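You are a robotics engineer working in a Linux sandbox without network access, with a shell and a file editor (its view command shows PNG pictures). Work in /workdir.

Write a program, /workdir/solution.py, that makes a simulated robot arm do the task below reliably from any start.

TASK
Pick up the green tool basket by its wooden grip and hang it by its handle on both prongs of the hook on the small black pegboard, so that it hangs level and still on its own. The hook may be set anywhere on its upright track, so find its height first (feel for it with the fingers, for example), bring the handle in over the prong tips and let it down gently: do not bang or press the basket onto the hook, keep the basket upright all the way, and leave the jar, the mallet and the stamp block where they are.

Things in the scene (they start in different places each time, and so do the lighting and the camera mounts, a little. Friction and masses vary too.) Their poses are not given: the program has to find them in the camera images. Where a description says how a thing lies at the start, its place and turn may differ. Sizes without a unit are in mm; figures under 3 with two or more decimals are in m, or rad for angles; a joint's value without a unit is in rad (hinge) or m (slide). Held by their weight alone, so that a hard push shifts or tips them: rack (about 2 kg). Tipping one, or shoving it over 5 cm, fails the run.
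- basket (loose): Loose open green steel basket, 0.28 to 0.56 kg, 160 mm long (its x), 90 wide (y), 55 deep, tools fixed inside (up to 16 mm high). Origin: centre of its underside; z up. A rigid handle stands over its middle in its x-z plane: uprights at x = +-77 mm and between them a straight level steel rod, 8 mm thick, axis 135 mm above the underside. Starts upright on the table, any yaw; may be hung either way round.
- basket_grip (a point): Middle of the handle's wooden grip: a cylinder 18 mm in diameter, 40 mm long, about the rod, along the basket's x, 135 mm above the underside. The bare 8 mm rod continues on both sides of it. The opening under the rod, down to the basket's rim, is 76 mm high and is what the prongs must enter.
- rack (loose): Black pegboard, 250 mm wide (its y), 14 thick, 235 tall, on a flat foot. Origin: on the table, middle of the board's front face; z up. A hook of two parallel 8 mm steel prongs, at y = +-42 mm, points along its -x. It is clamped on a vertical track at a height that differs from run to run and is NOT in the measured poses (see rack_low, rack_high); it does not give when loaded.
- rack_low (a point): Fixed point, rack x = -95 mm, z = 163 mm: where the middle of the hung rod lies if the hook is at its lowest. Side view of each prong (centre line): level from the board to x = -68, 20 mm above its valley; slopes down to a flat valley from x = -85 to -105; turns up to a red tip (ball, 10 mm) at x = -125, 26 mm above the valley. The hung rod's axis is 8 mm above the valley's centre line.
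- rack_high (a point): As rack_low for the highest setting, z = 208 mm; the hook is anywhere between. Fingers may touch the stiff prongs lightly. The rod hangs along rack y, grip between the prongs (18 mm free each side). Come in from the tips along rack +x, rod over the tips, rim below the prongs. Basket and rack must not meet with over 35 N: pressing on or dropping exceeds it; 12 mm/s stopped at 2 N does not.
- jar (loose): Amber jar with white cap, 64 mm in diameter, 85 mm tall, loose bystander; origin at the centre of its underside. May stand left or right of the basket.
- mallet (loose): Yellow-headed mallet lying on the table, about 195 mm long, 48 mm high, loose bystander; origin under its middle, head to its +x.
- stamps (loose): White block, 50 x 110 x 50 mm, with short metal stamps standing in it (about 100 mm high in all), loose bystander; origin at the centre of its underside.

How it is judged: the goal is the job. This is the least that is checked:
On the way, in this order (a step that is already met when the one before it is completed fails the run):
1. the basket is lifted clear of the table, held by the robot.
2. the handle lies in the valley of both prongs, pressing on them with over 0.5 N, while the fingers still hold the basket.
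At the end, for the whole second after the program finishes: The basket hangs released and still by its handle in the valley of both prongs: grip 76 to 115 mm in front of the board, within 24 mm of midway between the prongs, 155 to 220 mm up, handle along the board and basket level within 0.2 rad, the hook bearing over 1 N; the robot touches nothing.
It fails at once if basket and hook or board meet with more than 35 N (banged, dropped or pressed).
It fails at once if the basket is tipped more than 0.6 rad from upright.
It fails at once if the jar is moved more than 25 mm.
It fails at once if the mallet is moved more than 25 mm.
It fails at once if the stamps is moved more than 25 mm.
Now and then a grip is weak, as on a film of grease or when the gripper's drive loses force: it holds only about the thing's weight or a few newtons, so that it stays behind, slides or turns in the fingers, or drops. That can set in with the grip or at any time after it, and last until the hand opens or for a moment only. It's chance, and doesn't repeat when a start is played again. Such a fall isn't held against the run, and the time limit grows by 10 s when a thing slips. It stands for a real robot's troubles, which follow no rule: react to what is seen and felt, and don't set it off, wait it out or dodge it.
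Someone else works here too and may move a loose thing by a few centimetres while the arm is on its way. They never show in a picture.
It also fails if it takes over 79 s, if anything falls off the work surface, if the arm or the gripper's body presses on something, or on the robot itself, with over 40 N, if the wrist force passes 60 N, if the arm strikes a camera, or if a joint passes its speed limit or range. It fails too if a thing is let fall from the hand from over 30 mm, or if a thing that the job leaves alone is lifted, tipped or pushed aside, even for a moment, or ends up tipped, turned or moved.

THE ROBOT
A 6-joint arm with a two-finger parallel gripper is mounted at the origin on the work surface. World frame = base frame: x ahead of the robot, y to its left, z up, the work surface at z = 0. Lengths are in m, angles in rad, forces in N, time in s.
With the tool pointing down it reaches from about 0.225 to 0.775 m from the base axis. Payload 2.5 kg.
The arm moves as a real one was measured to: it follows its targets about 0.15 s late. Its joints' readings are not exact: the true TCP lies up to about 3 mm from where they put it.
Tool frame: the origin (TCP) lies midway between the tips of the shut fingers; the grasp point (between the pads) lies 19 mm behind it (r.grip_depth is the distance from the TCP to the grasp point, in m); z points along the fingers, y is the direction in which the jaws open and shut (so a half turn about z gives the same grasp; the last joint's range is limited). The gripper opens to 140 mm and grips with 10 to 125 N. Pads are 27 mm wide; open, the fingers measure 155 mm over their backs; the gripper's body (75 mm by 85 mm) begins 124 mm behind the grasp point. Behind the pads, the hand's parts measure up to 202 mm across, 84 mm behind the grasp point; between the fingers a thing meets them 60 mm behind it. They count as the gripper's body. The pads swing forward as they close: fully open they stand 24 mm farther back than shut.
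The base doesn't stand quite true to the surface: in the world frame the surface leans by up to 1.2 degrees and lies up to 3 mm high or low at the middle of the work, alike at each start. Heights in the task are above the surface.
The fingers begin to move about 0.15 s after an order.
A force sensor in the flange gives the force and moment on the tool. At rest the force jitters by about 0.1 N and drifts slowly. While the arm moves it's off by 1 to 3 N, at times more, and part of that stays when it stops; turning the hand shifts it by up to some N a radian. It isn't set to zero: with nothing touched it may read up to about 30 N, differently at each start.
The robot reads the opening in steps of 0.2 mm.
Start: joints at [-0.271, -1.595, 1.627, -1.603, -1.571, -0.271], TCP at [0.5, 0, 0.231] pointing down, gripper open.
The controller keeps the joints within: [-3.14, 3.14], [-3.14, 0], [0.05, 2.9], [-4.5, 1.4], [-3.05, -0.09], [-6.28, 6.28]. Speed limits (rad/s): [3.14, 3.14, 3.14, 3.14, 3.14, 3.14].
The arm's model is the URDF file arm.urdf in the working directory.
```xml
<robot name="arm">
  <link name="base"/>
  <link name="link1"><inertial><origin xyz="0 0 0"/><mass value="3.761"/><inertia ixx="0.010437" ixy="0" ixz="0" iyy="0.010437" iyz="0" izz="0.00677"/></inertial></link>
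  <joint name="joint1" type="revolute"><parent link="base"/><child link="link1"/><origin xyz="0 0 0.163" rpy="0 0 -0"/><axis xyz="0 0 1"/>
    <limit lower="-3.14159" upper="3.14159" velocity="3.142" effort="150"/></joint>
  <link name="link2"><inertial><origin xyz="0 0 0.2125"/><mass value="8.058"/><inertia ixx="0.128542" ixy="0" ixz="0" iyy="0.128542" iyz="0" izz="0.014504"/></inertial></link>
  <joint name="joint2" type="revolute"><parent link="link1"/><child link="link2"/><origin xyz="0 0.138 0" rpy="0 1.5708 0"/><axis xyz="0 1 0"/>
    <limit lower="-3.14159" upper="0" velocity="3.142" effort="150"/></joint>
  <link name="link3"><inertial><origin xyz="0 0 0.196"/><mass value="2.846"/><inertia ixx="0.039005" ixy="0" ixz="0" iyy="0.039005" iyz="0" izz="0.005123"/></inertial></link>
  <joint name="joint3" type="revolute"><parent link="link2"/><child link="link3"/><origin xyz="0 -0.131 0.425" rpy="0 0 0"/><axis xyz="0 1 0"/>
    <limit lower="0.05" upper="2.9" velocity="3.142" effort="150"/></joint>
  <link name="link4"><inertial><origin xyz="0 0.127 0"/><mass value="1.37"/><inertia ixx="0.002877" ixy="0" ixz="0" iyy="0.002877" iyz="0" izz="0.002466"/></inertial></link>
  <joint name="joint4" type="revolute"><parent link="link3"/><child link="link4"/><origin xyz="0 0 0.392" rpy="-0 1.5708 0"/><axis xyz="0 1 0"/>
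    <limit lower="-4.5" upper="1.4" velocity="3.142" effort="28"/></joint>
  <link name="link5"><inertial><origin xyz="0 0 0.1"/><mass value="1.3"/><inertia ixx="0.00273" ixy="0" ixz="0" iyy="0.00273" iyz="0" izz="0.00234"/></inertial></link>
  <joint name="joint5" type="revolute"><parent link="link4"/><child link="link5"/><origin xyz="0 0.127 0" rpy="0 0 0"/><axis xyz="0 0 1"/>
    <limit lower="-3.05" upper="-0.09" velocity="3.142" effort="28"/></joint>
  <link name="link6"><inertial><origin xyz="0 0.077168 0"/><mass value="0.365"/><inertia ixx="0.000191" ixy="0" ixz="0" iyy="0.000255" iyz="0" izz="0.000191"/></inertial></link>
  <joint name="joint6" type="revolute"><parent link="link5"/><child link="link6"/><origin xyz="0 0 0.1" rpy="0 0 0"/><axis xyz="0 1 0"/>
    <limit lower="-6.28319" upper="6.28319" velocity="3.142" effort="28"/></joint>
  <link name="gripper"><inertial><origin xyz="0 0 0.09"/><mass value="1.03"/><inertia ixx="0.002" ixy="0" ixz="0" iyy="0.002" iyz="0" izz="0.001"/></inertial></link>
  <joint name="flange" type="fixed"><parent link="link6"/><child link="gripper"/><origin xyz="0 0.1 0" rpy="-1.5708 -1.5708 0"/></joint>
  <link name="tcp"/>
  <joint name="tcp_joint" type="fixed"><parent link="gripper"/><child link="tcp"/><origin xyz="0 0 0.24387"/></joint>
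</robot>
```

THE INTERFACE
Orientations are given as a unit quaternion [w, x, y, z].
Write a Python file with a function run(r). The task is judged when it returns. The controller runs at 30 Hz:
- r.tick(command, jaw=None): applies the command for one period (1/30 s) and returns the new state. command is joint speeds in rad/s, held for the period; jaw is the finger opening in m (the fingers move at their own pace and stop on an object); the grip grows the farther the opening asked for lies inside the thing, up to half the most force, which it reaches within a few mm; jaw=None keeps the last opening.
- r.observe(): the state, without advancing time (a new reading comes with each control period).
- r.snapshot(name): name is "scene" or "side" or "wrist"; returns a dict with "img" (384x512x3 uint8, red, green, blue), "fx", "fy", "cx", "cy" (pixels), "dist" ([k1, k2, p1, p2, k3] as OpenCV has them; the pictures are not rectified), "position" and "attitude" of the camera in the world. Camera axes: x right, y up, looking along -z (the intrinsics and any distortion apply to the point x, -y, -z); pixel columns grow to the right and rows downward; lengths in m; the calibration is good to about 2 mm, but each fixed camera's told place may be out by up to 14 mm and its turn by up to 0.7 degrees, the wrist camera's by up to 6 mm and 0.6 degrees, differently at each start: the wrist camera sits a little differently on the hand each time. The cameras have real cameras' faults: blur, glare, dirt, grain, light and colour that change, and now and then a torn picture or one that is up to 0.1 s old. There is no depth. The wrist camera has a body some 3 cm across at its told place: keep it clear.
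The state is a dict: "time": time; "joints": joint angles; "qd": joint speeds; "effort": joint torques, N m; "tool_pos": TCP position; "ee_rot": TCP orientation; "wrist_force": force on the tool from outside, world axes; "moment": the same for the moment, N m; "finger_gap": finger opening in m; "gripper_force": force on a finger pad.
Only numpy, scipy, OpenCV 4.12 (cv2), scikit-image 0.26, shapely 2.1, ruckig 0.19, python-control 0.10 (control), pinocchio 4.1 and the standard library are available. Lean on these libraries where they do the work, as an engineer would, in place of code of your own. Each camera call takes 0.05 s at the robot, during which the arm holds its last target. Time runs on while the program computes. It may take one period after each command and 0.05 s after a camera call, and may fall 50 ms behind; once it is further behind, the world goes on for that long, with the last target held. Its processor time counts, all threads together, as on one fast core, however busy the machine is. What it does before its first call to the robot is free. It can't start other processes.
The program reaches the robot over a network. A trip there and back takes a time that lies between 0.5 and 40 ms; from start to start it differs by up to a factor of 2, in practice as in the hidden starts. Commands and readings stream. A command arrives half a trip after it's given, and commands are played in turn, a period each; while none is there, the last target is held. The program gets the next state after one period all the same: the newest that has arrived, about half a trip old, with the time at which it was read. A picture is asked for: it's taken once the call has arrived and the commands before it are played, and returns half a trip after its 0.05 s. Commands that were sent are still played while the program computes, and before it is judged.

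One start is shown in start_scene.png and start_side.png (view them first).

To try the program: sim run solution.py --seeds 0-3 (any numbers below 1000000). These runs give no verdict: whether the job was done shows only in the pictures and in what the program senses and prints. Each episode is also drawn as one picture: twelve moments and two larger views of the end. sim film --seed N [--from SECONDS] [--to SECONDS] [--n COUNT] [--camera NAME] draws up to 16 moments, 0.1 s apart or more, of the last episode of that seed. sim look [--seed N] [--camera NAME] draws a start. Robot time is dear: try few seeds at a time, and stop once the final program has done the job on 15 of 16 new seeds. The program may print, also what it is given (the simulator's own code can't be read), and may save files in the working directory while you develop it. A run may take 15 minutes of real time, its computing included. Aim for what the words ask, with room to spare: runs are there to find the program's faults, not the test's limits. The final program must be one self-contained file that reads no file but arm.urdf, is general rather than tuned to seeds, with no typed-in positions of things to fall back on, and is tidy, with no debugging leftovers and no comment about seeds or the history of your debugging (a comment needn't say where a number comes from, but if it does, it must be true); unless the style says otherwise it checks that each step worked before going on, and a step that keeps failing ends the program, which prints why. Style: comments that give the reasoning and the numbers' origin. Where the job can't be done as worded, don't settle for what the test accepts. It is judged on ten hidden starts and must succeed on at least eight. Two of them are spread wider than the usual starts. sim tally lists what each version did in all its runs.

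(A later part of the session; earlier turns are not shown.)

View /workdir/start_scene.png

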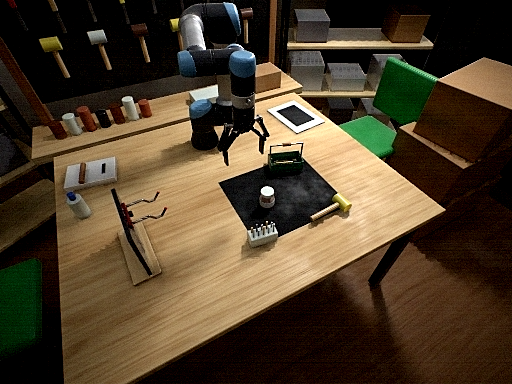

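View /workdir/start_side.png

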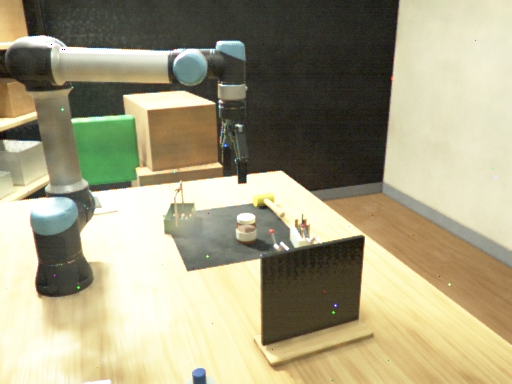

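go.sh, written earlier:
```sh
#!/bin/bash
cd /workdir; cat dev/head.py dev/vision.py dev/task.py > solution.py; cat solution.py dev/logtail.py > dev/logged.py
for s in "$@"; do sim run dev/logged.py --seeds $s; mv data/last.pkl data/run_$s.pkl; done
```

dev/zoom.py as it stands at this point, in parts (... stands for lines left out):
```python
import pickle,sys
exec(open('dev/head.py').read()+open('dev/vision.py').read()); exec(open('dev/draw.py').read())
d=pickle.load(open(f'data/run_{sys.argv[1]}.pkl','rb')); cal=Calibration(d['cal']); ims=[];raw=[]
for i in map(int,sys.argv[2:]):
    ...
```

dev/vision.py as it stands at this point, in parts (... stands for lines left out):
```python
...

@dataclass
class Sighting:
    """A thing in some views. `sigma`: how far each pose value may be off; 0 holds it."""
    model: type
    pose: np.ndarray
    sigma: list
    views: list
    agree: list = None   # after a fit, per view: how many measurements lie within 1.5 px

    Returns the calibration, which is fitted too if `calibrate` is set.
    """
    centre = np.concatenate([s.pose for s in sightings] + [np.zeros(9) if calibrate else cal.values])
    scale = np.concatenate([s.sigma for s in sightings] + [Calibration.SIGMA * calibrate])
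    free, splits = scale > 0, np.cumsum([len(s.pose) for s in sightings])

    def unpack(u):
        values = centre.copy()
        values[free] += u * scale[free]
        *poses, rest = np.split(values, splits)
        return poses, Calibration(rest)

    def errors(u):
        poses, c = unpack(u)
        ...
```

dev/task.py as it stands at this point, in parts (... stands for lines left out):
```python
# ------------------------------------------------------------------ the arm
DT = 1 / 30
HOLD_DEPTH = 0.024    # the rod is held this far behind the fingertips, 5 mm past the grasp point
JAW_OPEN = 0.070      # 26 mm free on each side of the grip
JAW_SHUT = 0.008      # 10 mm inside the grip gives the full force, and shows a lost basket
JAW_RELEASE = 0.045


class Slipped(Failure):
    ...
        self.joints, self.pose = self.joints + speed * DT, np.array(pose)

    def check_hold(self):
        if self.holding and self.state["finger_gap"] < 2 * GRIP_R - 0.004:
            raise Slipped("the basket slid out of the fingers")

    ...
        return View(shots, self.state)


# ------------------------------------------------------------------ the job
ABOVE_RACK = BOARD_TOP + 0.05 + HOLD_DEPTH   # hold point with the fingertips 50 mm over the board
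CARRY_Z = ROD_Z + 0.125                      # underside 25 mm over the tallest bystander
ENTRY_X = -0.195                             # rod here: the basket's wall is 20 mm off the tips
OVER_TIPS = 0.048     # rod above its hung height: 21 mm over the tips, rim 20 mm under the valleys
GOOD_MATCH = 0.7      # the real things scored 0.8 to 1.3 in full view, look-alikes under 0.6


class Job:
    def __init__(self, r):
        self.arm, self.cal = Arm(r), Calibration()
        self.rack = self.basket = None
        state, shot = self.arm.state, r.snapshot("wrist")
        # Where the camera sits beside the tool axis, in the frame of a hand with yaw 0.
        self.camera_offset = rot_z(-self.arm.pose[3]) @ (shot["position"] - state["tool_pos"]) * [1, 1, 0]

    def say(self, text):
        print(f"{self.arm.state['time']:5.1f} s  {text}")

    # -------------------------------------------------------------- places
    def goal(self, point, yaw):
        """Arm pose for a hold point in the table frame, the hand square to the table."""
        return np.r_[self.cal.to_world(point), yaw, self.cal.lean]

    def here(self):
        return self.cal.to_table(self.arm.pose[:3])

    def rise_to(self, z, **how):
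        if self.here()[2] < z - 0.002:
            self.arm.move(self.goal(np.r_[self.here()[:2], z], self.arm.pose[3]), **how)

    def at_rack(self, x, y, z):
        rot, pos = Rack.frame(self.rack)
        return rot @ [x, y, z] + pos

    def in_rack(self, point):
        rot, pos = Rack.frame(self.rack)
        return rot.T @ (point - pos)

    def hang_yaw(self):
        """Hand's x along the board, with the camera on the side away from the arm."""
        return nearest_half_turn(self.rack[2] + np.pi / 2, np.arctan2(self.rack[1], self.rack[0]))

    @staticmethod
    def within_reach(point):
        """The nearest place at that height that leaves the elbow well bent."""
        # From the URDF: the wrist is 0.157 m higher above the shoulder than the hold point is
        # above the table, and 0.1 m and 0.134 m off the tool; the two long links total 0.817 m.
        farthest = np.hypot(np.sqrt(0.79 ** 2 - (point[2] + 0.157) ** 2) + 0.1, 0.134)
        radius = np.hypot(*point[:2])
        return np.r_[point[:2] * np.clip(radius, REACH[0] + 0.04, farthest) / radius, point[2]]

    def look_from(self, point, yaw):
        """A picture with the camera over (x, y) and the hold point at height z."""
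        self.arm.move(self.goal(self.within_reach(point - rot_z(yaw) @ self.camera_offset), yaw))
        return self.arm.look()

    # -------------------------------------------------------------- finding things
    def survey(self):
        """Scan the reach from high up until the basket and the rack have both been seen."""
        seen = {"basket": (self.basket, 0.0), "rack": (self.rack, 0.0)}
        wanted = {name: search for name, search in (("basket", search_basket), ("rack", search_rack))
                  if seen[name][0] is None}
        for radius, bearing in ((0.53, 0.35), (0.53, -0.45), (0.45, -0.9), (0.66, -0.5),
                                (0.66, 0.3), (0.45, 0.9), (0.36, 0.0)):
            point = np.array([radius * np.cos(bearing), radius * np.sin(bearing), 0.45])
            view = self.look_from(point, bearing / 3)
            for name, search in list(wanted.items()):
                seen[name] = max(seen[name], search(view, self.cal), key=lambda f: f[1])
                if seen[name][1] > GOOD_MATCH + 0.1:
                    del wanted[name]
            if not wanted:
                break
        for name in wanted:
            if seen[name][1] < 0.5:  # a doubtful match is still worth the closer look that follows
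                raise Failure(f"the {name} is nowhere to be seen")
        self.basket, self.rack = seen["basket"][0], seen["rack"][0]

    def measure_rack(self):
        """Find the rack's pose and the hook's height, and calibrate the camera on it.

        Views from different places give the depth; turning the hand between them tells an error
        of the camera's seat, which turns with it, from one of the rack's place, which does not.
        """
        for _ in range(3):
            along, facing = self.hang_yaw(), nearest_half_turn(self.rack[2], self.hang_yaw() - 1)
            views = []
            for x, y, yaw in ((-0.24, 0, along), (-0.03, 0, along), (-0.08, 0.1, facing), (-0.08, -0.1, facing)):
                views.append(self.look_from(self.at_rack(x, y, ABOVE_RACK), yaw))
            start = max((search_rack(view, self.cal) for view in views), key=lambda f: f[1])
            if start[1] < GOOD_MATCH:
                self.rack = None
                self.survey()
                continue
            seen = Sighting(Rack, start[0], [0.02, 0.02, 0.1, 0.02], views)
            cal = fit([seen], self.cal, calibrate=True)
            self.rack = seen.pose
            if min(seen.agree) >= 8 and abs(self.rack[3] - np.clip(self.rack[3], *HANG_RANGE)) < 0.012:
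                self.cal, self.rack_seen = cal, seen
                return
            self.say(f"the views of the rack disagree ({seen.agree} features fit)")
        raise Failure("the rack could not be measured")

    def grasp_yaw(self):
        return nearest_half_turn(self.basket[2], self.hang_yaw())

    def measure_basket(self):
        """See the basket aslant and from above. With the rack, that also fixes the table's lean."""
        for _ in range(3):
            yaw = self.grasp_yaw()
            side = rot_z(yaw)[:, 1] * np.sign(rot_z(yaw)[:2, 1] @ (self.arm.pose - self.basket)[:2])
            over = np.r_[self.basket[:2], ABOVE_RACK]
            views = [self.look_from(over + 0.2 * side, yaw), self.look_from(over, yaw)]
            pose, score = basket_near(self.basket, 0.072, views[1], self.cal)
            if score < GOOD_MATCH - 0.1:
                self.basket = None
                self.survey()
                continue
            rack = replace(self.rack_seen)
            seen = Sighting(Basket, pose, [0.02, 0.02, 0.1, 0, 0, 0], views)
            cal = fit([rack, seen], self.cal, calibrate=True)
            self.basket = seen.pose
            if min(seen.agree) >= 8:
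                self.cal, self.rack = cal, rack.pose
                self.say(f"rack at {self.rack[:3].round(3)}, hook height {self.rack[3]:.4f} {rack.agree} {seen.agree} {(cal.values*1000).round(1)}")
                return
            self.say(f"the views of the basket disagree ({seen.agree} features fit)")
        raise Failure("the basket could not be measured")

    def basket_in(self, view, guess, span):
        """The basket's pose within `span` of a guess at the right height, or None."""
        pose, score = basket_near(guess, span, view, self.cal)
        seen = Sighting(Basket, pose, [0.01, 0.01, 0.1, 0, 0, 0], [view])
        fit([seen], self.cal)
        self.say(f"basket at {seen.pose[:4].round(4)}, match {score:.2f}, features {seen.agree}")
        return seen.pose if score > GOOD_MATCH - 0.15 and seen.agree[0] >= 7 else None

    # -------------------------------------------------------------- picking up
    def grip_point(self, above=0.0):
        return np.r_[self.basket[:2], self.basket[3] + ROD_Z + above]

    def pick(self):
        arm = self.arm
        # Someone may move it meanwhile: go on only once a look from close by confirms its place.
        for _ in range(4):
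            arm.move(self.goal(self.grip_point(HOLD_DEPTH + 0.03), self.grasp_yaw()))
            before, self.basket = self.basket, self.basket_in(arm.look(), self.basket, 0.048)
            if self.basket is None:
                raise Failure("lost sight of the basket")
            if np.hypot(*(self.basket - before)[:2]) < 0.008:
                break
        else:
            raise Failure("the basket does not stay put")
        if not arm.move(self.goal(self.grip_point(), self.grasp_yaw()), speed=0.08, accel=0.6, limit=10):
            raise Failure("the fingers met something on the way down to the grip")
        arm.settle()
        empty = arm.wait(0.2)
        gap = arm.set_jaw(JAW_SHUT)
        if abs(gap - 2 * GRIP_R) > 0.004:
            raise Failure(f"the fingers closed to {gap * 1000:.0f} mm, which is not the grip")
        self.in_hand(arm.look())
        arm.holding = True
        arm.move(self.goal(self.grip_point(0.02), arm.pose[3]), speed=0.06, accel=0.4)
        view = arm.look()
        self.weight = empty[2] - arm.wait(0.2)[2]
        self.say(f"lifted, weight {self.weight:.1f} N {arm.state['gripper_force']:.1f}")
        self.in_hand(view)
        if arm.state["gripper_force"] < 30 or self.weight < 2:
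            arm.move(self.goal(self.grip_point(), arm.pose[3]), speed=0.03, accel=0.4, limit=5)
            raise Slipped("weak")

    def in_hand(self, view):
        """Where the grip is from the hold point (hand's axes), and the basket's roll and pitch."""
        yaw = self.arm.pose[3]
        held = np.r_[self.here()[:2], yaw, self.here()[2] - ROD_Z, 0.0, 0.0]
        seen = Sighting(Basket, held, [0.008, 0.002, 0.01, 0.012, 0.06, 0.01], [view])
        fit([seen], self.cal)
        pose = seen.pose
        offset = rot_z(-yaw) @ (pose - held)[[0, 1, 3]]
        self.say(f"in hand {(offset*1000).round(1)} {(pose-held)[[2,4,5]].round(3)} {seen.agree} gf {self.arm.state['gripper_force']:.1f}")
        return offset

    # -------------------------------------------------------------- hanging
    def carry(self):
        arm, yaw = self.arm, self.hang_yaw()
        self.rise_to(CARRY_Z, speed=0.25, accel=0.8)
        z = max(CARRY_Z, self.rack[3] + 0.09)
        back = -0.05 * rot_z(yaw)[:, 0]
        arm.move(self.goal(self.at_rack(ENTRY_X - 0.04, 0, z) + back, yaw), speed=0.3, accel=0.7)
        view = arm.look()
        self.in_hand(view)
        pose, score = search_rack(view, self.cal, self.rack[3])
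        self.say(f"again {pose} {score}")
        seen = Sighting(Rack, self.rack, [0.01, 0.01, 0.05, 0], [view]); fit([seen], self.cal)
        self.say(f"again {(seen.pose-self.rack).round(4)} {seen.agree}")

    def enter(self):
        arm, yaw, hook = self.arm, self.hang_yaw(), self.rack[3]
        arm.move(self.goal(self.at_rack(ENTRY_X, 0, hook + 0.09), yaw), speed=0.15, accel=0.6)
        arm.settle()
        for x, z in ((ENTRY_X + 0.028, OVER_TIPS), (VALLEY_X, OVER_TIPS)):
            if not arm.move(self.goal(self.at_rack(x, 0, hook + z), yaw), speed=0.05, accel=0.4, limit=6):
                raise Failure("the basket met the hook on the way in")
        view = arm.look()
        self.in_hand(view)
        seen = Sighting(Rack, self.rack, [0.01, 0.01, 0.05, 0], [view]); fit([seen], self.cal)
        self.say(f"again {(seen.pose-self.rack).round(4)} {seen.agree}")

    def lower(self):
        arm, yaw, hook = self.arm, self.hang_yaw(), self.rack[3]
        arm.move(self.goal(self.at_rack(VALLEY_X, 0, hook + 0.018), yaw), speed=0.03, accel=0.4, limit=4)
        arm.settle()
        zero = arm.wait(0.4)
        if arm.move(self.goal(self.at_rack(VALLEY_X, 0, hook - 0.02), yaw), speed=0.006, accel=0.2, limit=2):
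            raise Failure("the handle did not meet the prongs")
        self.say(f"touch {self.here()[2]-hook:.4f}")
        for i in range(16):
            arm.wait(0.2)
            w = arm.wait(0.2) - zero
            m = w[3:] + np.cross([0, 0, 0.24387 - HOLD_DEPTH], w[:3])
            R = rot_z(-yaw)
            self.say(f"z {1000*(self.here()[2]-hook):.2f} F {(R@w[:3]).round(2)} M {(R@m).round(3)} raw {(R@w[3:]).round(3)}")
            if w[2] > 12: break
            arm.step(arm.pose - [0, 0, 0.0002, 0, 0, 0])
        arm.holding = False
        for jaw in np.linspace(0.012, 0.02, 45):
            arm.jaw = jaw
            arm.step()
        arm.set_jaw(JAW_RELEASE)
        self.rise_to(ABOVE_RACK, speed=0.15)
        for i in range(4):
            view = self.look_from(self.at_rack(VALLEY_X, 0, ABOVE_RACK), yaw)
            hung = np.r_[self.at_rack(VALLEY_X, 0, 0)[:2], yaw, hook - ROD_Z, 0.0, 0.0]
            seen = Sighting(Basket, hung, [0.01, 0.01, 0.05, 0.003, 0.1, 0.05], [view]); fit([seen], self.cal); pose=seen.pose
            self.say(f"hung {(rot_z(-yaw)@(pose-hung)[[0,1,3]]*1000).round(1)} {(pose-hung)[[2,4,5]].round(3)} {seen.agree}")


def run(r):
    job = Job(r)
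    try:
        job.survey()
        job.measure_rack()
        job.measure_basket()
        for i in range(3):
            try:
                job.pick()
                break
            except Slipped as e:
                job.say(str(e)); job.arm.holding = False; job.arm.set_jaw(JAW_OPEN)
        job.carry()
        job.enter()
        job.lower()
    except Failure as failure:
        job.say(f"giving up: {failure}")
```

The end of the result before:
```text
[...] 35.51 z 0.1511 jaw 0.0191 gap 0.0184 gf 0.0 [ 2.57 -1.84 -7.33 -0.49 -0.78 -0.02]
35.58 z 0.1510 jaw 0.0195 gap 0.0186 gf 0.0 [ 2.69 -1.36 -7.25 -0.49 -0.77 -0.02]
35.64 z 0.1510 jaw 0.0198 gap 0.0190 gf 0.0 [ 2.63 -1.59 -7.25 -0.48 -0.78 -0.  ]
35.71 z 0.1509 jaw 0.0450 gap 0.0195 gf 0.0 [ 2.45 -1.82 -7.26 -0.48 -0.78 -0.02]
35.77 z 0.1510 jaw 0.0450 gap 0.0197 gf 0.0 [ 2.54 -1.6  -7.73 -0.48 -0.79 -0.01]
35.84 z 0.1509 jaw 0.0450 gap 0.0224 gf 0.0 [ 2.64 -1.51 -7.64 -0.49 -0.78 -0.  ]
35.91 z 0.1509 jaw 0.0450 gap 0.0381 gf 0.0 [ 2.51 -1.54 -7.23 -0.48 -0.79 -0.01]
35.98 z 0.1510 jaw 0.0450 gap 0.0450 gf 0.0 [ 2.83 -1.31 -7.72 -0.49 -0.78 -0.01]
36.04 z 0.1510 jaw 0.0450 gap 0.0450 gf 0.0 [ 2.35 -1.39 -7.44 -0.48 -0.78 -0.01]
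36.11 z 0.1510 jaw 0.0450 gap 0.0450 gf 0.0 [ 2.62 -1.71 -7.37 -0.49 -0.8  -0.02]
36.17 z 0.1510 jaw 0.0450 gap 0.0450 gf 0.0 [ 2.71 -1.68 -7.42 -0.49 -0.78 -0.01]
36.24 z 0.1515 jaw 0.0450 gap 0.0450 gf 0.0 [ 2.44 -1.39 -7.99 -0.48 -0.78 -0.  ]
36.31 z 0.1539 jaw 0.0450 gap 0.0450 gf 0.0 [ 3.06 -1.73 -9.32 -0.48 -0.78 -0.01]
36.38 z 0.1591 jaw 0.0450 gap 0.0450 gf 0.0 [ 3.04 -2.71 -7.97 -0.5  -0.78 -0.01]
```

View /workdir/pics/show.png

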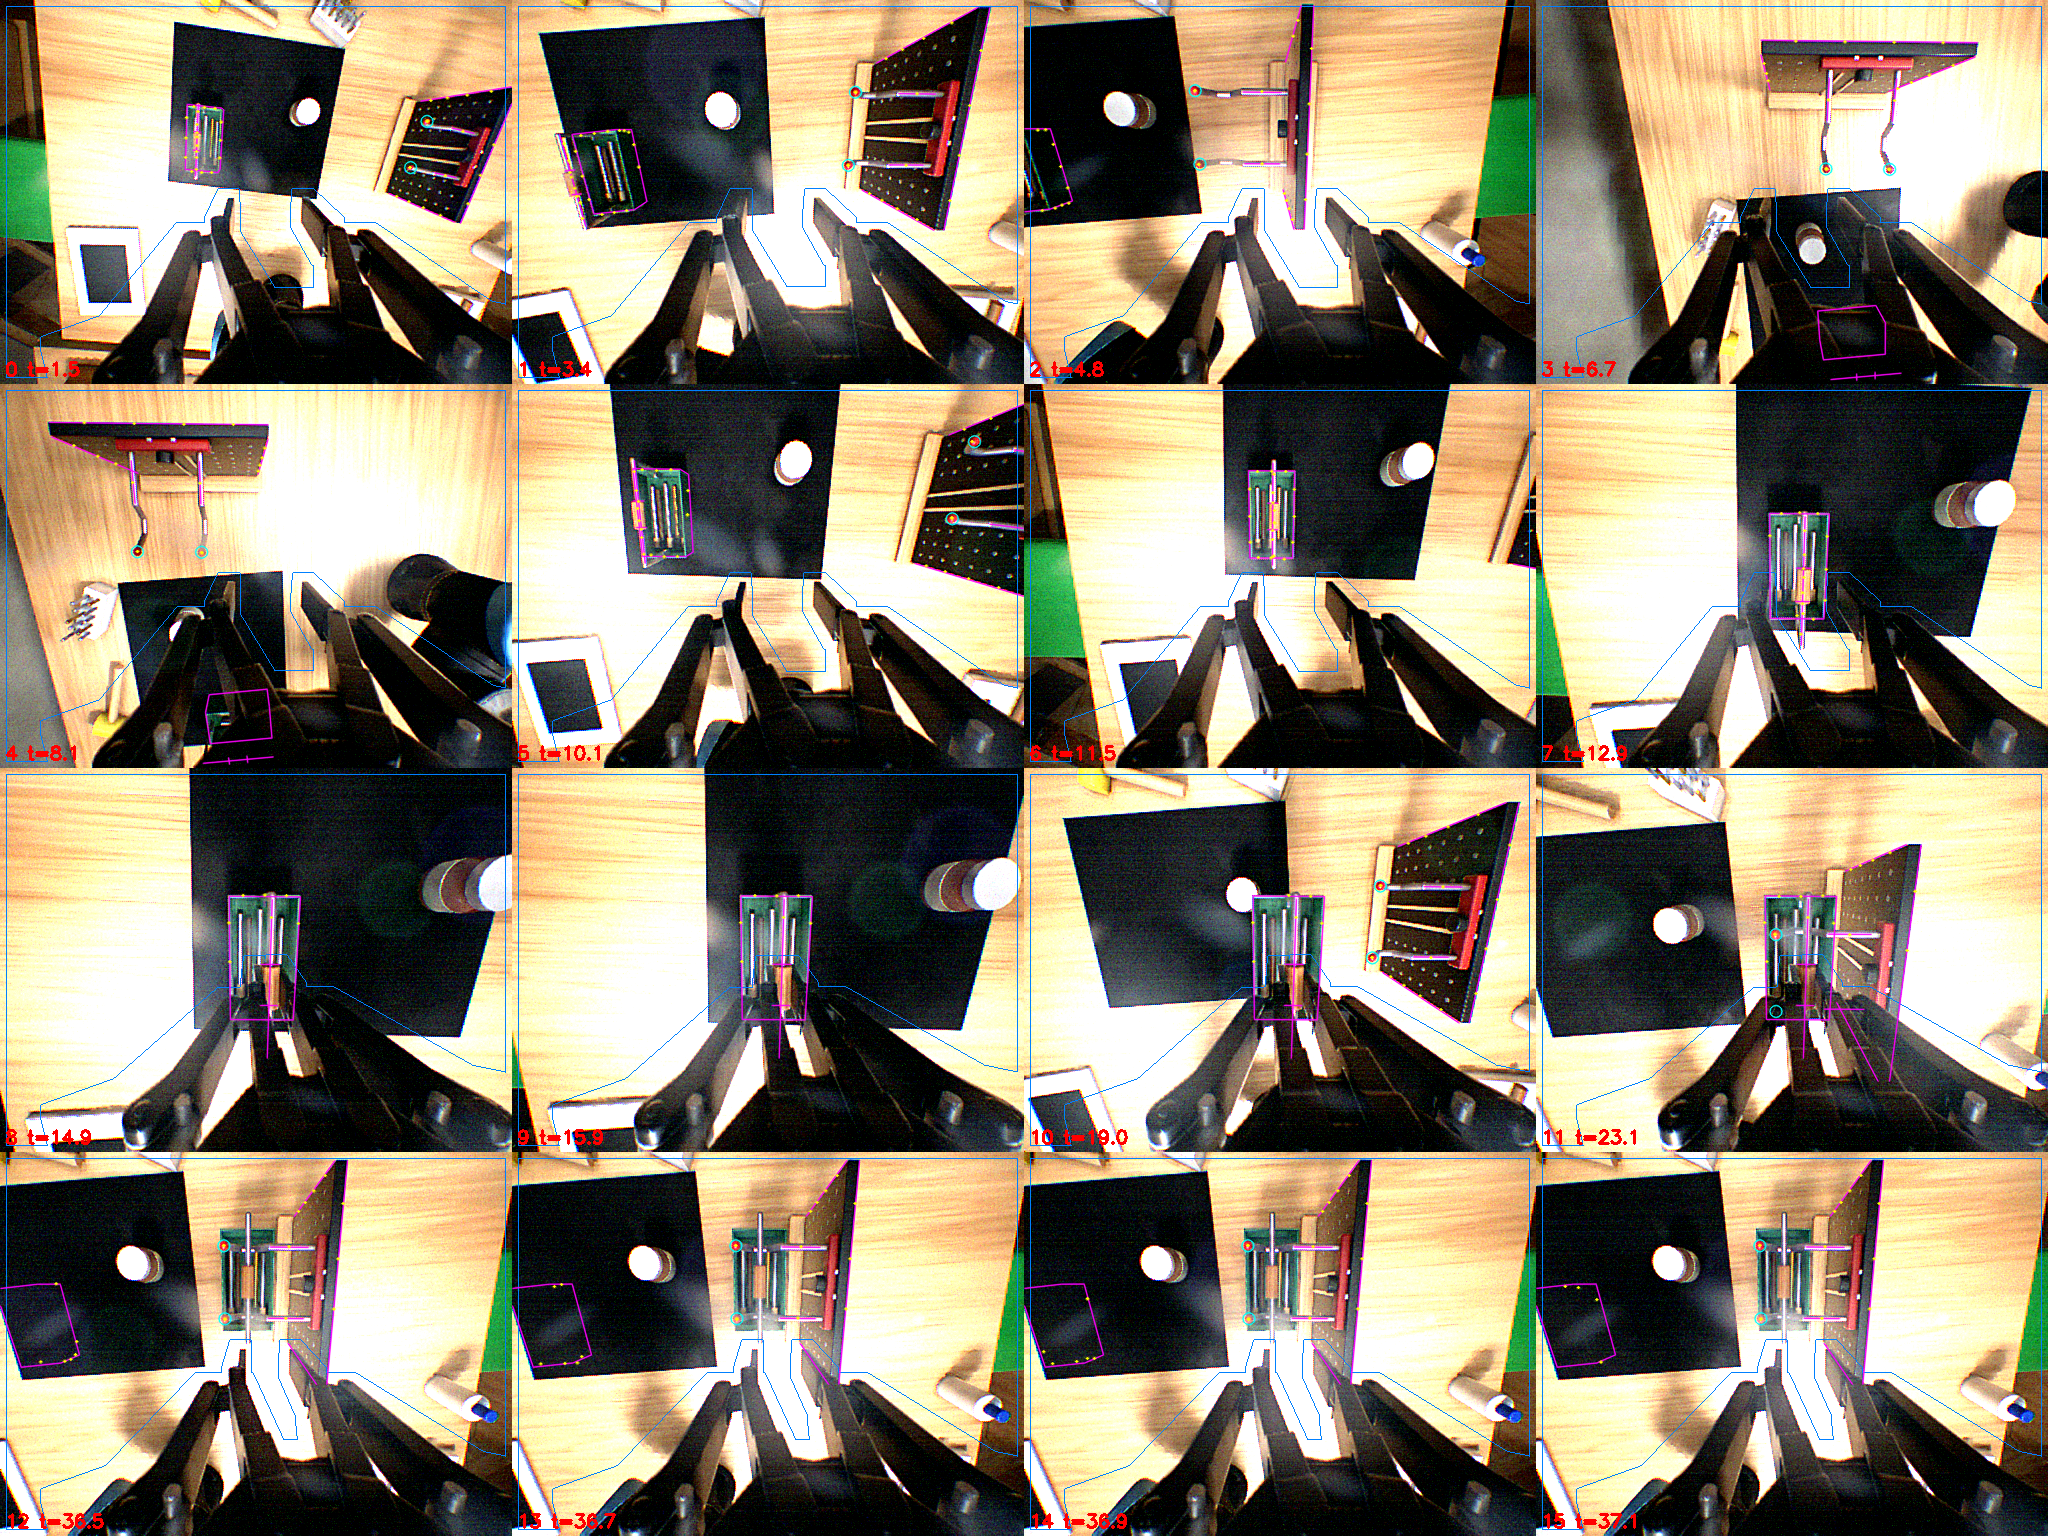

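```bash
cd /workdir; python3 - <<'E'
s=open('dev/vision.py').read()
s=s.replace('''    """A thing in some views. `sigma`: how far each pose value may be off; 0 holds it."""''','''    """A thing in some views.

    `sigma` is how far each pose value may be off (x and y along the thing's own axes); 0 holds it.
    """''')
s=s.replace('''        values = centre.copy()
        values[free] += u * scale[free]
        *poses, rest = np.split(values, splits)
        return poses, Calibration(rest)
''','''        change = np.zeros(len(scale))
        change[free] = u * scale[free]
        *moves, rest = np.split(change, splits)
        poses = [s.pose + np.r_[rot_z(s.pose[2]) @ m[:3], m[3:]] for s, m in zip(sightings, moves)]
        return poses, Calibration(rest) if calibrate else cal
''')
s=s.replace('''    centre = np.concatenate([s.pose for s in sightings] + [np.zeros(9) if calibrate else cal.values])
''','')
open('dev/vision.py','w').write(s)

s=open('dev/task.py').read()
s=s.replace('''JAW_OPEN = 0.070      # 26 mm free on each side of the grip
JAW_SHUT = 0.008      # 10 mm inside the grip gives the full force, and shows a lost basket
JAW_RELEASE = 0.045
''','''FLANGE_BACK = 0.24387 - HOLD_DEPTH   # the force sensor, behind the hold point (from the URDF)
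JAW_OPEN = 0.060      # 21 mm free on each side of the grip, and still clear of the hook's clamp
JAW_SHUT = 0.008      # 10 mm inside the grip, which gives the full 62 N
GRIP_GAP = (0.012, 0.021)   # the 18 mm grip read 15 to 17.5 mm, as the pads give
''')
s=s.replace('''self.state["finger_gap"] < 2 * GRIP_R - 0.004''','''self.state["finger_gap"] < GRIP_GAP[0]''')
a=s.index("# ------------------------------------------------------------------ the job")
s=s[:a]+'''# ------------------------------------------------------------------ the job
ABOVE_RACK = BOARD_TOP + 0.05 + HOLD_DEPTH   # hold point with the fingertips 50 mm over the board
CARRY_Z = ROD_Z + 0.125   # underside 25 mm over the tallest bystander
LINE_UP_X = -0.235        # rod here in front of the board: the basket may turn freely
# The rod's way in, as (rack x, height over its hung place). It slants down with the prongs, so
# that the underside stays above the bystanders for as long as it can. The last leg has the rod
# 21 mm over the tips and the rim 20 mm under the valleys: half the spare room each.
ENTRY = [(-0.195, 0.090), (-0.163, 0.048), (VALLEY_X, 0.048)]
GOOD_MATCH = 0.7          # in full view the real things scored above 0.8, look-alikes below 0.65
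STIFFNESS = 6000.0        # N/m, measured with the held basket resting on the prongs
TRIES = 3


class Job:
    def __init__(self, r):
        self.arm, self.cal = Arm(r), Calibration()
        self.rack = self.rack_seen = self.basket = None
        self.weight = 0.0
        state, shot = self.arm.state, r.snapshot("wrist")
        # Where the camera sits beside the tool axis, in the frame of a hand with yaw 0.
        self.camera_offset = rot_z(-self.arm.pose[3]) @ (shot["position"] - state["tool_pos"]) * [1, 1, 0]

    def say(self, text):
        print(f"{self.arm.state['time']:5.1f} s  {text}")

    # -------------------------------------------------------------- places (table frame)
    def here(self):
        return self.cal.to_table(self.arm.pose[:3])

    def go(self, point, yaw=None, **how):
        """Move the hold point, with the hand square to the table; False if stopped by force."""
        yaw = self.arm.pose[3] if yaw is None else yaw
        return self.arm.move(np.r_[self.cal.to_world(point), yaw, self.cal.lean], **how)

    def go_to_height(self, z, **how):
        return self.go(np.r_[self.here()[:2], z], **how)

    def at_rack(self, x, y, z):
        rot, pos = Rack.frame(self.rack)
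        return rot @ [x, y, z] + pos

    def in_rack(self, point):
        rot, pos = Rack.frame(self.rack)
        return rot.T @ (point - pos)

    def by_the_hook(self, point):
        """Whether a basket or the hand at this place could reach under or between the prongs."""
        x, y, _ = self.in_rack(point)
        return LINE_UP_X < x < 0 and abs(y) < 0.15

    def grip_point(self, above=0.0):
        return np.r_[self.basket[:2], self.basket[3] + ROD_Z + above]

    def hang_yaw(self):
        """The hand's x along the board, with the camera on the side away from the arm."""
        return nearest_half_turn(self.rack[2] + np.pi / 2, np.arctan2(self.rack[1], self.rack[0]))

    def grasp_yaw(self):
        """The hand's x along the rod, the way round that needs less turning when loaded."""
        return nearest_half_turn(self.basket[2], self.hang_yaw())

    def hung_pose(self):
        return np.r_[self.at_rack(VALLEY_X, 0, 0)[:2], self.hang_yaw(), self.rack[3] - ROD_Z, 0.0, 0.0]

    @staticmethod
    def within_reach(point):
        """The nearest place at that height that leaves the elbow bent."""
        # From the URDF: the wrist is 0.157 m higher above the shoulder than the hold point is
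        # above the table, and 0.1 m and 0.134 m off the tool; the two long links total 0.817 m.
        farthest = np.hypot(np.sqrt(0.79 ** 2 - (point[2] + 0.157) ** 2) + 0.1, 0.134)
        radius = np.hypot(*point[:2])
        return np.r_[point[:2] * np.clip(radius, REACH[0] + 0.04, farthest) / radius, point[2]]

    def look_from(self, point, yaw):
        """A picture with the camera over (x, y) and the hold point at height z."""
        self.go(self.within_reach(point - rot_z(yaw) @ self.camera_offset), yaw)
        return self.arm.look()

    # -------------------------------------------------------------- finding things
    def survey(self):
        """Scan the arm's reach from high up for whichever of the two things is not yet placed."""
        searches = {"basket": search_basket, "rack": search_rack}
        best = {name: (None, 0.0) for name in searches if getattr(self, name) is None}
        # From this height a picture covers about 0.45 m by 1 m; the spots tile the half ring.
        for radius, bearing in ((0.53, 0.35), (0.53, -0.45), (0.45, -0.9), (0.66, -0.5),
                                (0.66, 0.3), (0.45, 0.9), (0.36, 0.0)):
            unsure = [name for name in best if best[name][1] < GOOD_MATCH + 0.1]
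            if not unsure:
                break
            view = self.look_from(rot_z(bearing) @ [radius, 0.0, 0.45], bearing / 3)
            for name in unsure:
                best[name] = max(best[name], searches[name](view, self.cal), key=lambda f: f[1])
        for name, (pose, score) in best.items():
            if score < 0.5:  # a doubtful match is still worth the closer look that follows
                raise Failure(f"no upright {name} is to be seen")
            setattr(self, name, pose)

    def measure_rack(self):
        """Find the rack's pose and the hook's height, and calibrate the camera on it.

        Views from different places give the depth; turning the hand between them tells an error
        of the camera's seat, which turns with it, from one of the rack's place, which does not.
        """
        for _ in range(TRIES):
            along = self.hang_yaw()
            across = nearest_half_turn(self.rack[2], along - 1)
            views = [self.look_from(self.at_rack(x, y, ABOVE_RACK), yaw) for x, y, yaw in
                     ((-0.24, 0, along), (-0.03, 0, along), (-0.08, 0.1, across), (-0.08, -0.1, across))]
            pose, score = max((search_rack(view, self.cal) for view in views), key=lambda f: f[1])
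            if score < GOOD_MATCH - 0.1:
                self.rack = None
                self.survey()
                continue
            seen = Sighting(Rack, pose, [0.02, 0.02, 0.1, 0.02], views)
            cal = fit([seen], self.cal, calibrate=True)
            self.rack = seen.pose
            # A view has up to 18 measurements; few fit if the rack was moved in between.
            if min(seen.agree) >= 9 and abs(self.rack[3] - np.clip(self.rack[3], *HANG_RANGE)) < 0.012:
                self.cal, self.rack_seen = cal, seen
                return
            self.say(f"the views of the rack disagree ({seen.agree} measurements fit)")
        raise Failure("the rack could not be measured")

    def measure_basket(self):
        """See the basket aslant and from above. With the rack, that also fixes the table's lean."""
        for _ in range(TRIES):
            yaw = self.grasp_yaw()
            over = np.r_[self.basket[:2], ABOVE_RACK]
            side = rot_z(yaw)[:, 1]
            side = side if side @ (self.here() - over) > 0 else -side
            views = [self.look_from(over + 0.2 * side, yaw), self.look_from(over, yaw)]
            pose, score = basket_near(self.basket, 0.072, views[1], self.cal)
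            if score < GOOD_MATCH - 0.1:
                self.basket = None
                self.survey()
                continue
            rack, seen = replace(self.rack_seen), Sighting(Basket, pose, [0.02, 0.02, 0.1, 0, 0, 0], views)
            cal = fit([rack, seen], self.cal, calibrate=True)
            self.basket = seen.pose
            if min(seen.agree) >= 9:
                self.cal, self.rack = cal, rack.pose
                self.rack[3] = np.clip(self.rack[3], *HANG_RANGE)
                self.say(f"rack at {self.rack[:3].round(3)}, hook height {self.rack[3] * 1000:.0f} mm, "
                         f"basket at {self.basket[:3].round(3)}")
                return
            self.say(f"the views of the basket disagree ({seen.agree} measurements fit)")
        raise Failure("the basket could not be measured")

    def basket_in(self, view, guesses, span):
        """The basket's pose within `span` of one of the guesses (which set its height), or None."""
        pose, score = max((basket_near(guess, span, view, self.cal) for guess in guesses), key=lambda f: f[1])
        seen = Sighting(Basket, pose, [0.01, 0.01, 0.1, 0, 0, 0], [view])
        fit([seen], self.cal)
        return seen.pose if score > GOOD_MATCH - 0.1 and seen.agree[0] >= 7 else None

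    def find_basket_again(self):
        """Let go, get clear and look: it is on the table about here, or it fell onto the hook."""
        self.arm.holding = False
        self.arm.set_jaw(JAW_OPEN)
        place = self.here()
        if place[2] < ABOVE_RACK:
            self.go_to_height(ABOVE_RACK, speed=0.25)
        guesses = [np.r_[place[:2], 0, 0, 0, 0]] + [self.hung_pose()] * self.by_the_hook(place)
        view = self.look_from(np.r_[place[:2], ABOVE_RACK], self.arm.pose[3])
        self.basket = self.basket_in(view, guesses, 0.072)
        if self.basket is None:
            self.survey()
            self.go_to_height(ABOVE_RACK)

    # -------------------------------------------------------------- picking up
    def grasp(self):
        arm = self.arm
        if self.by_the_hook(self.grip_point()):  # come straight down between the prongs
            self.go(np.r_[self.basket[:2], ABOVE_RACK], self.grasp_yaw())
        # Someone may move it meanwhile: go on only once a look from close by confirms its place.
        for _ in range(TRIES):
            if not self.go(self.grip_point(HOLD_DEPTH + 0.03), self.grasp_yaw(), speed=0.25, limit=20):
                raise Failure("the hand met something above the basket")
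            pose = self.basket_in(arm.look(), [self.basket], 0.048)
            if pose is None:
                raise Failure("lost sight of the basket")
            moved, self.basket = np.hypot(*(pose - self.basket)[:2]), pose
            if moved < 0.008:
                break
            self.say(f"the basket is {moved * 1000:.0f} mm from where it was")
        else:
            raise Failure("the basket does not stay put")
        if not self.go(self.grip_point(), self.grasp_yaw(), speed=0.08, accel=0.6, limit=10):
            raise Failure("the fingers met something on the way down to the grip")
        arm.settle()
        empty = arm.wait(0.2)
        gap = arm.set_jaw(JAW_SHUT)
        if not GRIP_GAP[0] < gap < GRIP_GAP[1]:
            raise Failure(f"the fingers closed to {gap * 1000:.0f} mm, which is not the grip")
        arm.holding = True
        self.go(self.grip_point(0.012), speed=0.05, accel=0.4)
        arm.settle()
        self.weight = empty[2] - arm.wait(0.2)[2]
        self.check_grip()
        self.say(f"lifted the basket, {self.weight:.1f} N")

    def check_grip(self):
        """While the place it came from is still below: put a weakly held basket back."""
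        # The lightest basket weighs 2.7 N; a pad normally presses with over 60 N.
        if self.weight > 1.8 and self.arm.state["gripper_force"] > 30:
            return
        force, rest = self.arm.state["gripper_force"], self.grip_point()[2]
        if self.here()[2] > rest + 0.03:
            self.go_to_height(rest + 0.03, speed=0.15, accel=0.5)
            self.arm.settle()
        self.go_to_height(rest - 0.002, speed=0.012, accel=0.3, limit=3)
        raise Slipped(f"the grip is weak (pads {force:.0f} N, carrying {self.weight:.1f} N)")

    def raise_basket(self):
        if self.by_the_hook(self.here()):  # draw it out from under the prongs before going up
            x, y, z = self.in_rack(self.here())
            turn = self.arm.pose[3] - self.rack[2]
            clear = TIP_X - 0.02 - np.abs([np.cos(turn), np.sin(turn)]) @ BASKET_HALF
            if x > clear and not self.go(self.at_rack(clear, y, z), speed=0.05, accel=0.4, limit=8):
                raise Failure("the basket is caught under the hook")
        self.go_to_height(CARRY_Z, speed=0.25, accel=0.7)
        self.check_grip()

    # -------------------------------------------------------------- hanging
    def line_up(self):
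        """Carry the basket to the front of the hook and look at both once more.

        Returns where the grip really is, from the hold point: it may have slid in the fingers.
        """
        arm = self.arm
        x, y, z = self.in_rack(self.here())
        if x > LINE_UP_X and abs(y) > 0.15:  # coming from the side: go round the tips
            self.go(self.at_rack(LINE_UP_X - 0.015, np.sign(y) * 0.15, z), speed=0.3, accel=0.7)
        for _ in range(TRIES):
            yaw = self.hang_yaw()
            # 50 mm back along the board, the fingers hide neither tip.
            spot = self.at_rack(LINE_UP_X, 0, max(CARRY_Z, self.rack[3] + ENTRY[0][1])) - 0.05 * rot_z(yaw)[:, 0]
            self.go(self.within_reach(spot), yaw, speed=0.3, accel=0.7)
            view = arm.look()
            pose, _ = max(best_of(Rack, self.rack[None], view, self.cal), search_rack(view, self.cal, self.rack[3]),
                          key=lambda f: f[1])
            seen = Sighting(Rack, pose, [0.01, 0.01, 0.05, 0], [view])
            fit([seen], self.cal)
            if seen.agree[0] < 9:
                continue
            moved = np.hypot(*(seen.pose - self.rack)[:2])
            self.rack = seen.pose
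            if moved < 0.008:
                return self.grip_offset(view)
            self.say(f"the rack is {moved * 1000:.0f} mm from where it was")
        raise Failure("the rack's place could not be confirmed")

    def grip_offset(self, view):
        held = np.r_[self.here()[:2], self.arm.pose[3], self.here()[2] - ROD_Z, 0.0, 0.0]
        # The pads fix it across the rod and in yaw; it can slide along or down, and swing.
        seen = Sighting(Basket, held, [0.008, 0.0005, 0.005, 0.012, 0.05, 0.01], [view])
        fit([seen], self.cal)
        offset = (seen.pose - held)[[0, 1, 3]]
        if seen.agree[0] < 4:
            return np.zeros(3)
        # The depth comes from the rim's width alone and reads up to 5 mm low on an unslid basket.
        offset[2] = np.clip(offset[2] + 0.005, -HOLD_DEPTH, 0.0)
        return offset

    def enter(self):
        """Bring the rod in over the tips; at any touch, back out the same way and look again."""
        for _ in range(TRIES):
            offset = self.line_up()
            way = [self.at_rack(x, 0, self.rack[3] + z) - offset for x, z in ENTRY]
            self.go(way[0], self.hang_yaw(), speed=0.15, accel=0.6)
            self.arm.settle()
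            for leg, point in enumerate(way[1:]):
                if not self.go(point, speed=0.06, accel=0.4, limit=6):
                    break
            else:
                return
            self.say("the basket touched something on the way in")
            for point in way[leg::-1]:
                self.go(point, speed=0.06, accel=0.4)
        raise Failure("the handle does not go in over the tips")

    def lower(self):
        """Let the rod down until the prongs are felt, then hand the weight over to both."""
        arm, hook = self.arm, self.rack[3]
        # Slow from 26 mm up: even a basket that has slid to the fingertips cannot land sooner.
        if self.here()[2] > hook + 0.026:
            self.go_to_height(hook + 0.026, speed=0.04, accel=0.4, limit=4)
        for _ in range(TRIES):
            arm.settle()
            if self.go_to_height(hook - 0.02, speed=0.01, accel=0.2, limit=2):
                raise Failure("the handle did not meet the prongs")
            if self.share_load():
                self.say(f"the handle rests on both prongs, {(self.here()[2] - hook) * 1000:+.0f} mm from the height seen")
                return
        raise Failure("the handle does not settle on both prongs")

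    def share_load(self):
        """Yield in height and in tilt along the rod until both prongs carry the basket."""
        arm = self.arm
        # Motion shifts the sensor's zero, so take it afresh, just clear of the prongs.
        arm.move(arm.pose + [0, 0, 0.002, 0, 0, 0], speed=0.02, accel=0.4)
        arm.wait(0.25)
        zero = arm.wait(0.35)
        load = np.clip(self.weight + 1.0, 4.5, 6.5)  # enough to tell the prongs apart by the moment
        across = rot_z(arm.pose[3])[:, 1]
        recent = []
        for _ in range(round(4 / DT)):
            w = arm.wrench() - zero
            moment = (w[3:] + np.cross([0, 0, FLANGE_BACK], w[:3])) @ across  # about the grip
            recent = recent[-11:] + [(w[2], moment)]
            force, tilt = np.mean(recent, axis=0)
            # One prong alone puts the force 42 mm off centre; within 25 mm the other has a fifth.
            if len(recent) == 12 and abs(force - load) < 1.0 and abs(tilt) < 0.025 * force:
                return True
            # Both loops close at about 2 /s, slow enough for the arm's 0.15 s lag.
            rise = np.clip(2 * (w[2] - load) / STIFFNESS, -0.003, 0.003)
            turn = 0.12 * moment if w[2] > 1.5 else 0.0
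            arm.step(arm.pose + DT * np.r_[0, 0, rise, 0, turn * across[:2]])
            arm.check_hold()
        return False

    def release(self):
        """Ease the grip off over a second, so that the basket finds its level without swinging."""
        arm = self.arm
        arm.holding = False
        for arm.jaw in np.linspace(0.014, 0.020, 36):
            arm.step()
        arm.set_jaw(JAW_OPEN)
        self.go_to_height(ABOVE_RACK, speed=0.2, accel=0.6)

    def check_hung(self):
        """Watch the basket from above until it is still, and see that it hangs as it should."""
        hung, poses = self.hung_pose(), []
        self.go(self.within_reach(np.r_[hung[:2], ABOVE_RACK] - rot_z(hung[2]) @ self.camera_offset), hung[2])
        for _ in range(24):
            seen = Sighting(Basket, poses[-1] if poses else hung, [0.01, 0.01, 0.05, 0.003, 0.1, 0.05], [self.arm.look()])
            fit([seen], self.cal)
            poses.append(seen.pose)
            # Four pictures span a whole swing (about 0.7 s); watch the rim's sideways travel.
            sway = [placed(Basket, np.array([0, 0, RIM_Z]), p) @ rot_z(hung[2])[:, 1] for p in poses[-4:]]
            if len(sway) == 4 and np.ptp(sway) < 0.0015:
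                break
        else:
            self.say("the basket still sways a little")
        pose = np.median(poses[-4:], axis=0)
        x, y, _ = self.in_rack(np.r_[pose[:2], 0])
        tilt = np.abs((pose - hung)[[2, 4, 5]]).max()
        report = f"grip {-x * 1000:.0f} mm from the board, {y * 1000:+.0f} mm off centre, askew by {tilt:.2f} rad"
        if seen.agree[0] < 7 or abs(x - VALLEY_X) > 0.015 or abs(y) > 0.02 or tilt > 0.17:
            raise Failure(f"the basket does not hang right ({report})")
        self.say(f"done: {report}")

    def hang(self):
        """Pick up and hang; after a slip or a miss, find the basket where it now is and go again."""
        for attempt in range(5):
            try:
                if attempt:
                    self.find_basket_again()
                on_hook = self.basket[3] > 0
                self.grasp()
                if not on_hook:
                    self.raise_basket()
                    self.enter()
                self.lower()
                self.release()
                self.check_hung()
                return
            except Failure as failure:
                # Opening the hand on a basket that is still held in the air would drop it.
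                if self.basket is None and attempt or self.arm.holding and not isinstance(failure, Slipped):
                    raise
                self.say(failure)
        raise Failure("five attempts did not get the basket hung")


def run(r):
    job = Job(r)
    try:
        job.survey()
        job.measure_rack()
        job.measure_basket()
        job.hang()
    except Failure as failure:
        job.say(f"giving up: {failure}")
'''
open('dev/task.py','w').write(s)
E
cat >> dev/logtail.py <<'E'
_fit = fit
def fit(ss, cal, calibrate=False):
    p0=[s.pose for s in ss]; c=_fit(ss, cal, calibrate)
    if len(ss[0].pose)==6 and ss[0].sigma[1]==0.0005: print('      [hand]', ((ss[0].pose-p0[0])*1000).round(1), ss[0].agree)
    elif len(ss)==2: print('      [cal]', (c.values*1000).round(1), [s.agree for s in ss], ss[0].pose[3].round(4))
    else: _rec.setdefault('ag',[]).append(ss[0].agree)
    return c
_bo = best_of
_run2 = run
def run(r):
    _run2(r)
    T=_rec['ticks']; print('      [agree]', _rec.get('ag'))
    print('      [scores]', [[round(float(match(m,p[None],View.__new__(View) if 0 else v,c)[0]),2) for m,p,v,c in []]] if 0 else _sc)
_sc=[]
_bn=basket_near
import sys as _sys
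def basket_near(*a):
    o=_bn(*a)
    if _sys._getframe(1).f_code.co_name!='search_basket': _sc.append(round(float(o[1]),2))
    return o
E
dev/go.sh 0 2 14 19
```

```text
seed 0: ran (37.7 s, 0.86 s of it while the program computed)
  peaks (forces smoothed over 0.04 s; joint_speed as a share of its limit): {'wrist_N': 5.82, 'joint_speed': 0.67}
  printed:
          [cal] [-2.1 -1.5 -2.5  4.5  5.7 -7.4 -2.1 -0.6 -3.8] [[18, 10, 11, 18], [15, 16]] 0.2037
     13.1 s  rack at [ 0.572 -0.327 -1.86 ], hook height 204 mm, basket at [ 0.681  0.179 -1.557]
     17.2 s  lifted the basket, 5.0 N
          [hand] [ -7.6   2.   -0.2 -10.2 -26.5   1.9] [6]
     31.9 s  the handle rests on both prongs, -13 mm from the height seen
     36.4 s  done: grip 96 mm from the board, +12 mm off centre, askew by 0.02 rad
          [agree] [[18, 10, 11, 18], [12], [17], [18], [17], [17], [17]]
          [scores] [0.99, 0.73]
seed 0 drawn, picture: /workdir/pics/film_14_0.png
1 run
seed 2: ran (37.92 s, 0.96 s of it while the program computed)
  peaks (forces smoothed over 0.04 s; joint_speed as a share of its limit): {'wrist_N': 6.47, 'joint_speed': 0.71}; upsets: ['basket was moved 19 mm at 13.8 s']
  printed:
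          [cal] [ -2.4  -4.6  -0.6  -2.5   1.6 -14.6   0.5  17.1  -0.7] [[18, 16, 18, 18], [15, 17]] 0.1919
     13.0 s  rack at [ 0.403 -0.438 -1.817], hook height 192 mm, basket at [ 0.528  0.359 -0.68 ]
     14.4 s  the basket is 17 mm from where it was
     18.0 s  lifted the basket, 5.6 N
          [hand] [-0.2  0.  -0.8 -8.3 13.7  0.4] [7]
     32.0 s  the handle rests on both prongs, -5 mm from the height seen
     36.5 s  done: grip 96 mm from the board, +2 mm off centre, askew by 0.00 rad
          [agree] [[18, 14, 18, 18], [17], [13], [17], [17], [18], [18], [18]]
          [scores] [1.16, 1.07, 1.0]
seed 2 drawn, picture: /workdir/pics/film_15_2.png
1 run
seed 14: ran (35.26 s, 0.75 s of it while the program computed)
  peaks (forces smoothed over 0.04 s; joint_speed as a share of its limit): {'wrist_N': 6.05, 'joint_speed': 0.74}
  printed:
          [cal] [ -1.3  -3.3   0.4  -4.3   2.8 -11.6   1.1  17.6  -5.3] [[17, 17, 18, 15], [16, 17]] 0.1946
     11.8 s  rack at [ 0.443 -0.261 -1.355], hook height 195 mm, basket at [0.441 0.414 0.989]
     15.9 s  lifted the basket, 4.7 N
          [hand] [ 1.  -0.1 -0.8 -0.4  2.7 -0.5] [7]
     29.4 s  the handle rests on both prongs, -5 mm from the height seen
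     34.0 s  done: grip 95 mm from the board, +1 mm off centre, askew by 0.01 rad
          [agree] [[18, 17, 18, 15], [14], [17], [19], [18], [18], [17]]
          [scores] [1.12, 0.9]
seed 14 drawn, picture: /workdir/pics/film_16_14.png
1 run
seed 19: ran (37.65 s, 0.8 s of it while the program computed)
  peaks (forces smoothed over 0.04 s; joint_speed as a share of its limit): {'wrist_N': 6.09, 'joint_speed': 0.68}
  printed:
          [cal] [  0.9  -1.9   0.7  -6.5   6.6 -15.9   1.1  17.8  -0.3] [[18, 18, 18, 17], [16, 18]] 0.18
     13.6 s  rack at [ 0.549 -0.324 -1.837], hook height 180 mm, basket at [0.552 0.446 1.278]
     17.8 s  lifted the basket, 6.4 N
          [hand] [-0.1  0.2  1.2  0.2 -1.   0. ] [7]
     31.7 s  the handle rests on both prongs, -5 mm from the height seen
     36.3 s  done: grip 94 mm from the board, -0 mm off centre, askew by 0.03 rad
          [agree] [[18, 18, 18, 17], [14], [17], [19], [19], [19], [19]]
          [scores] [1.31, 1.19]
seed 19 drawn, picture: /workdir/pics/film_17_19.png
1 run
```

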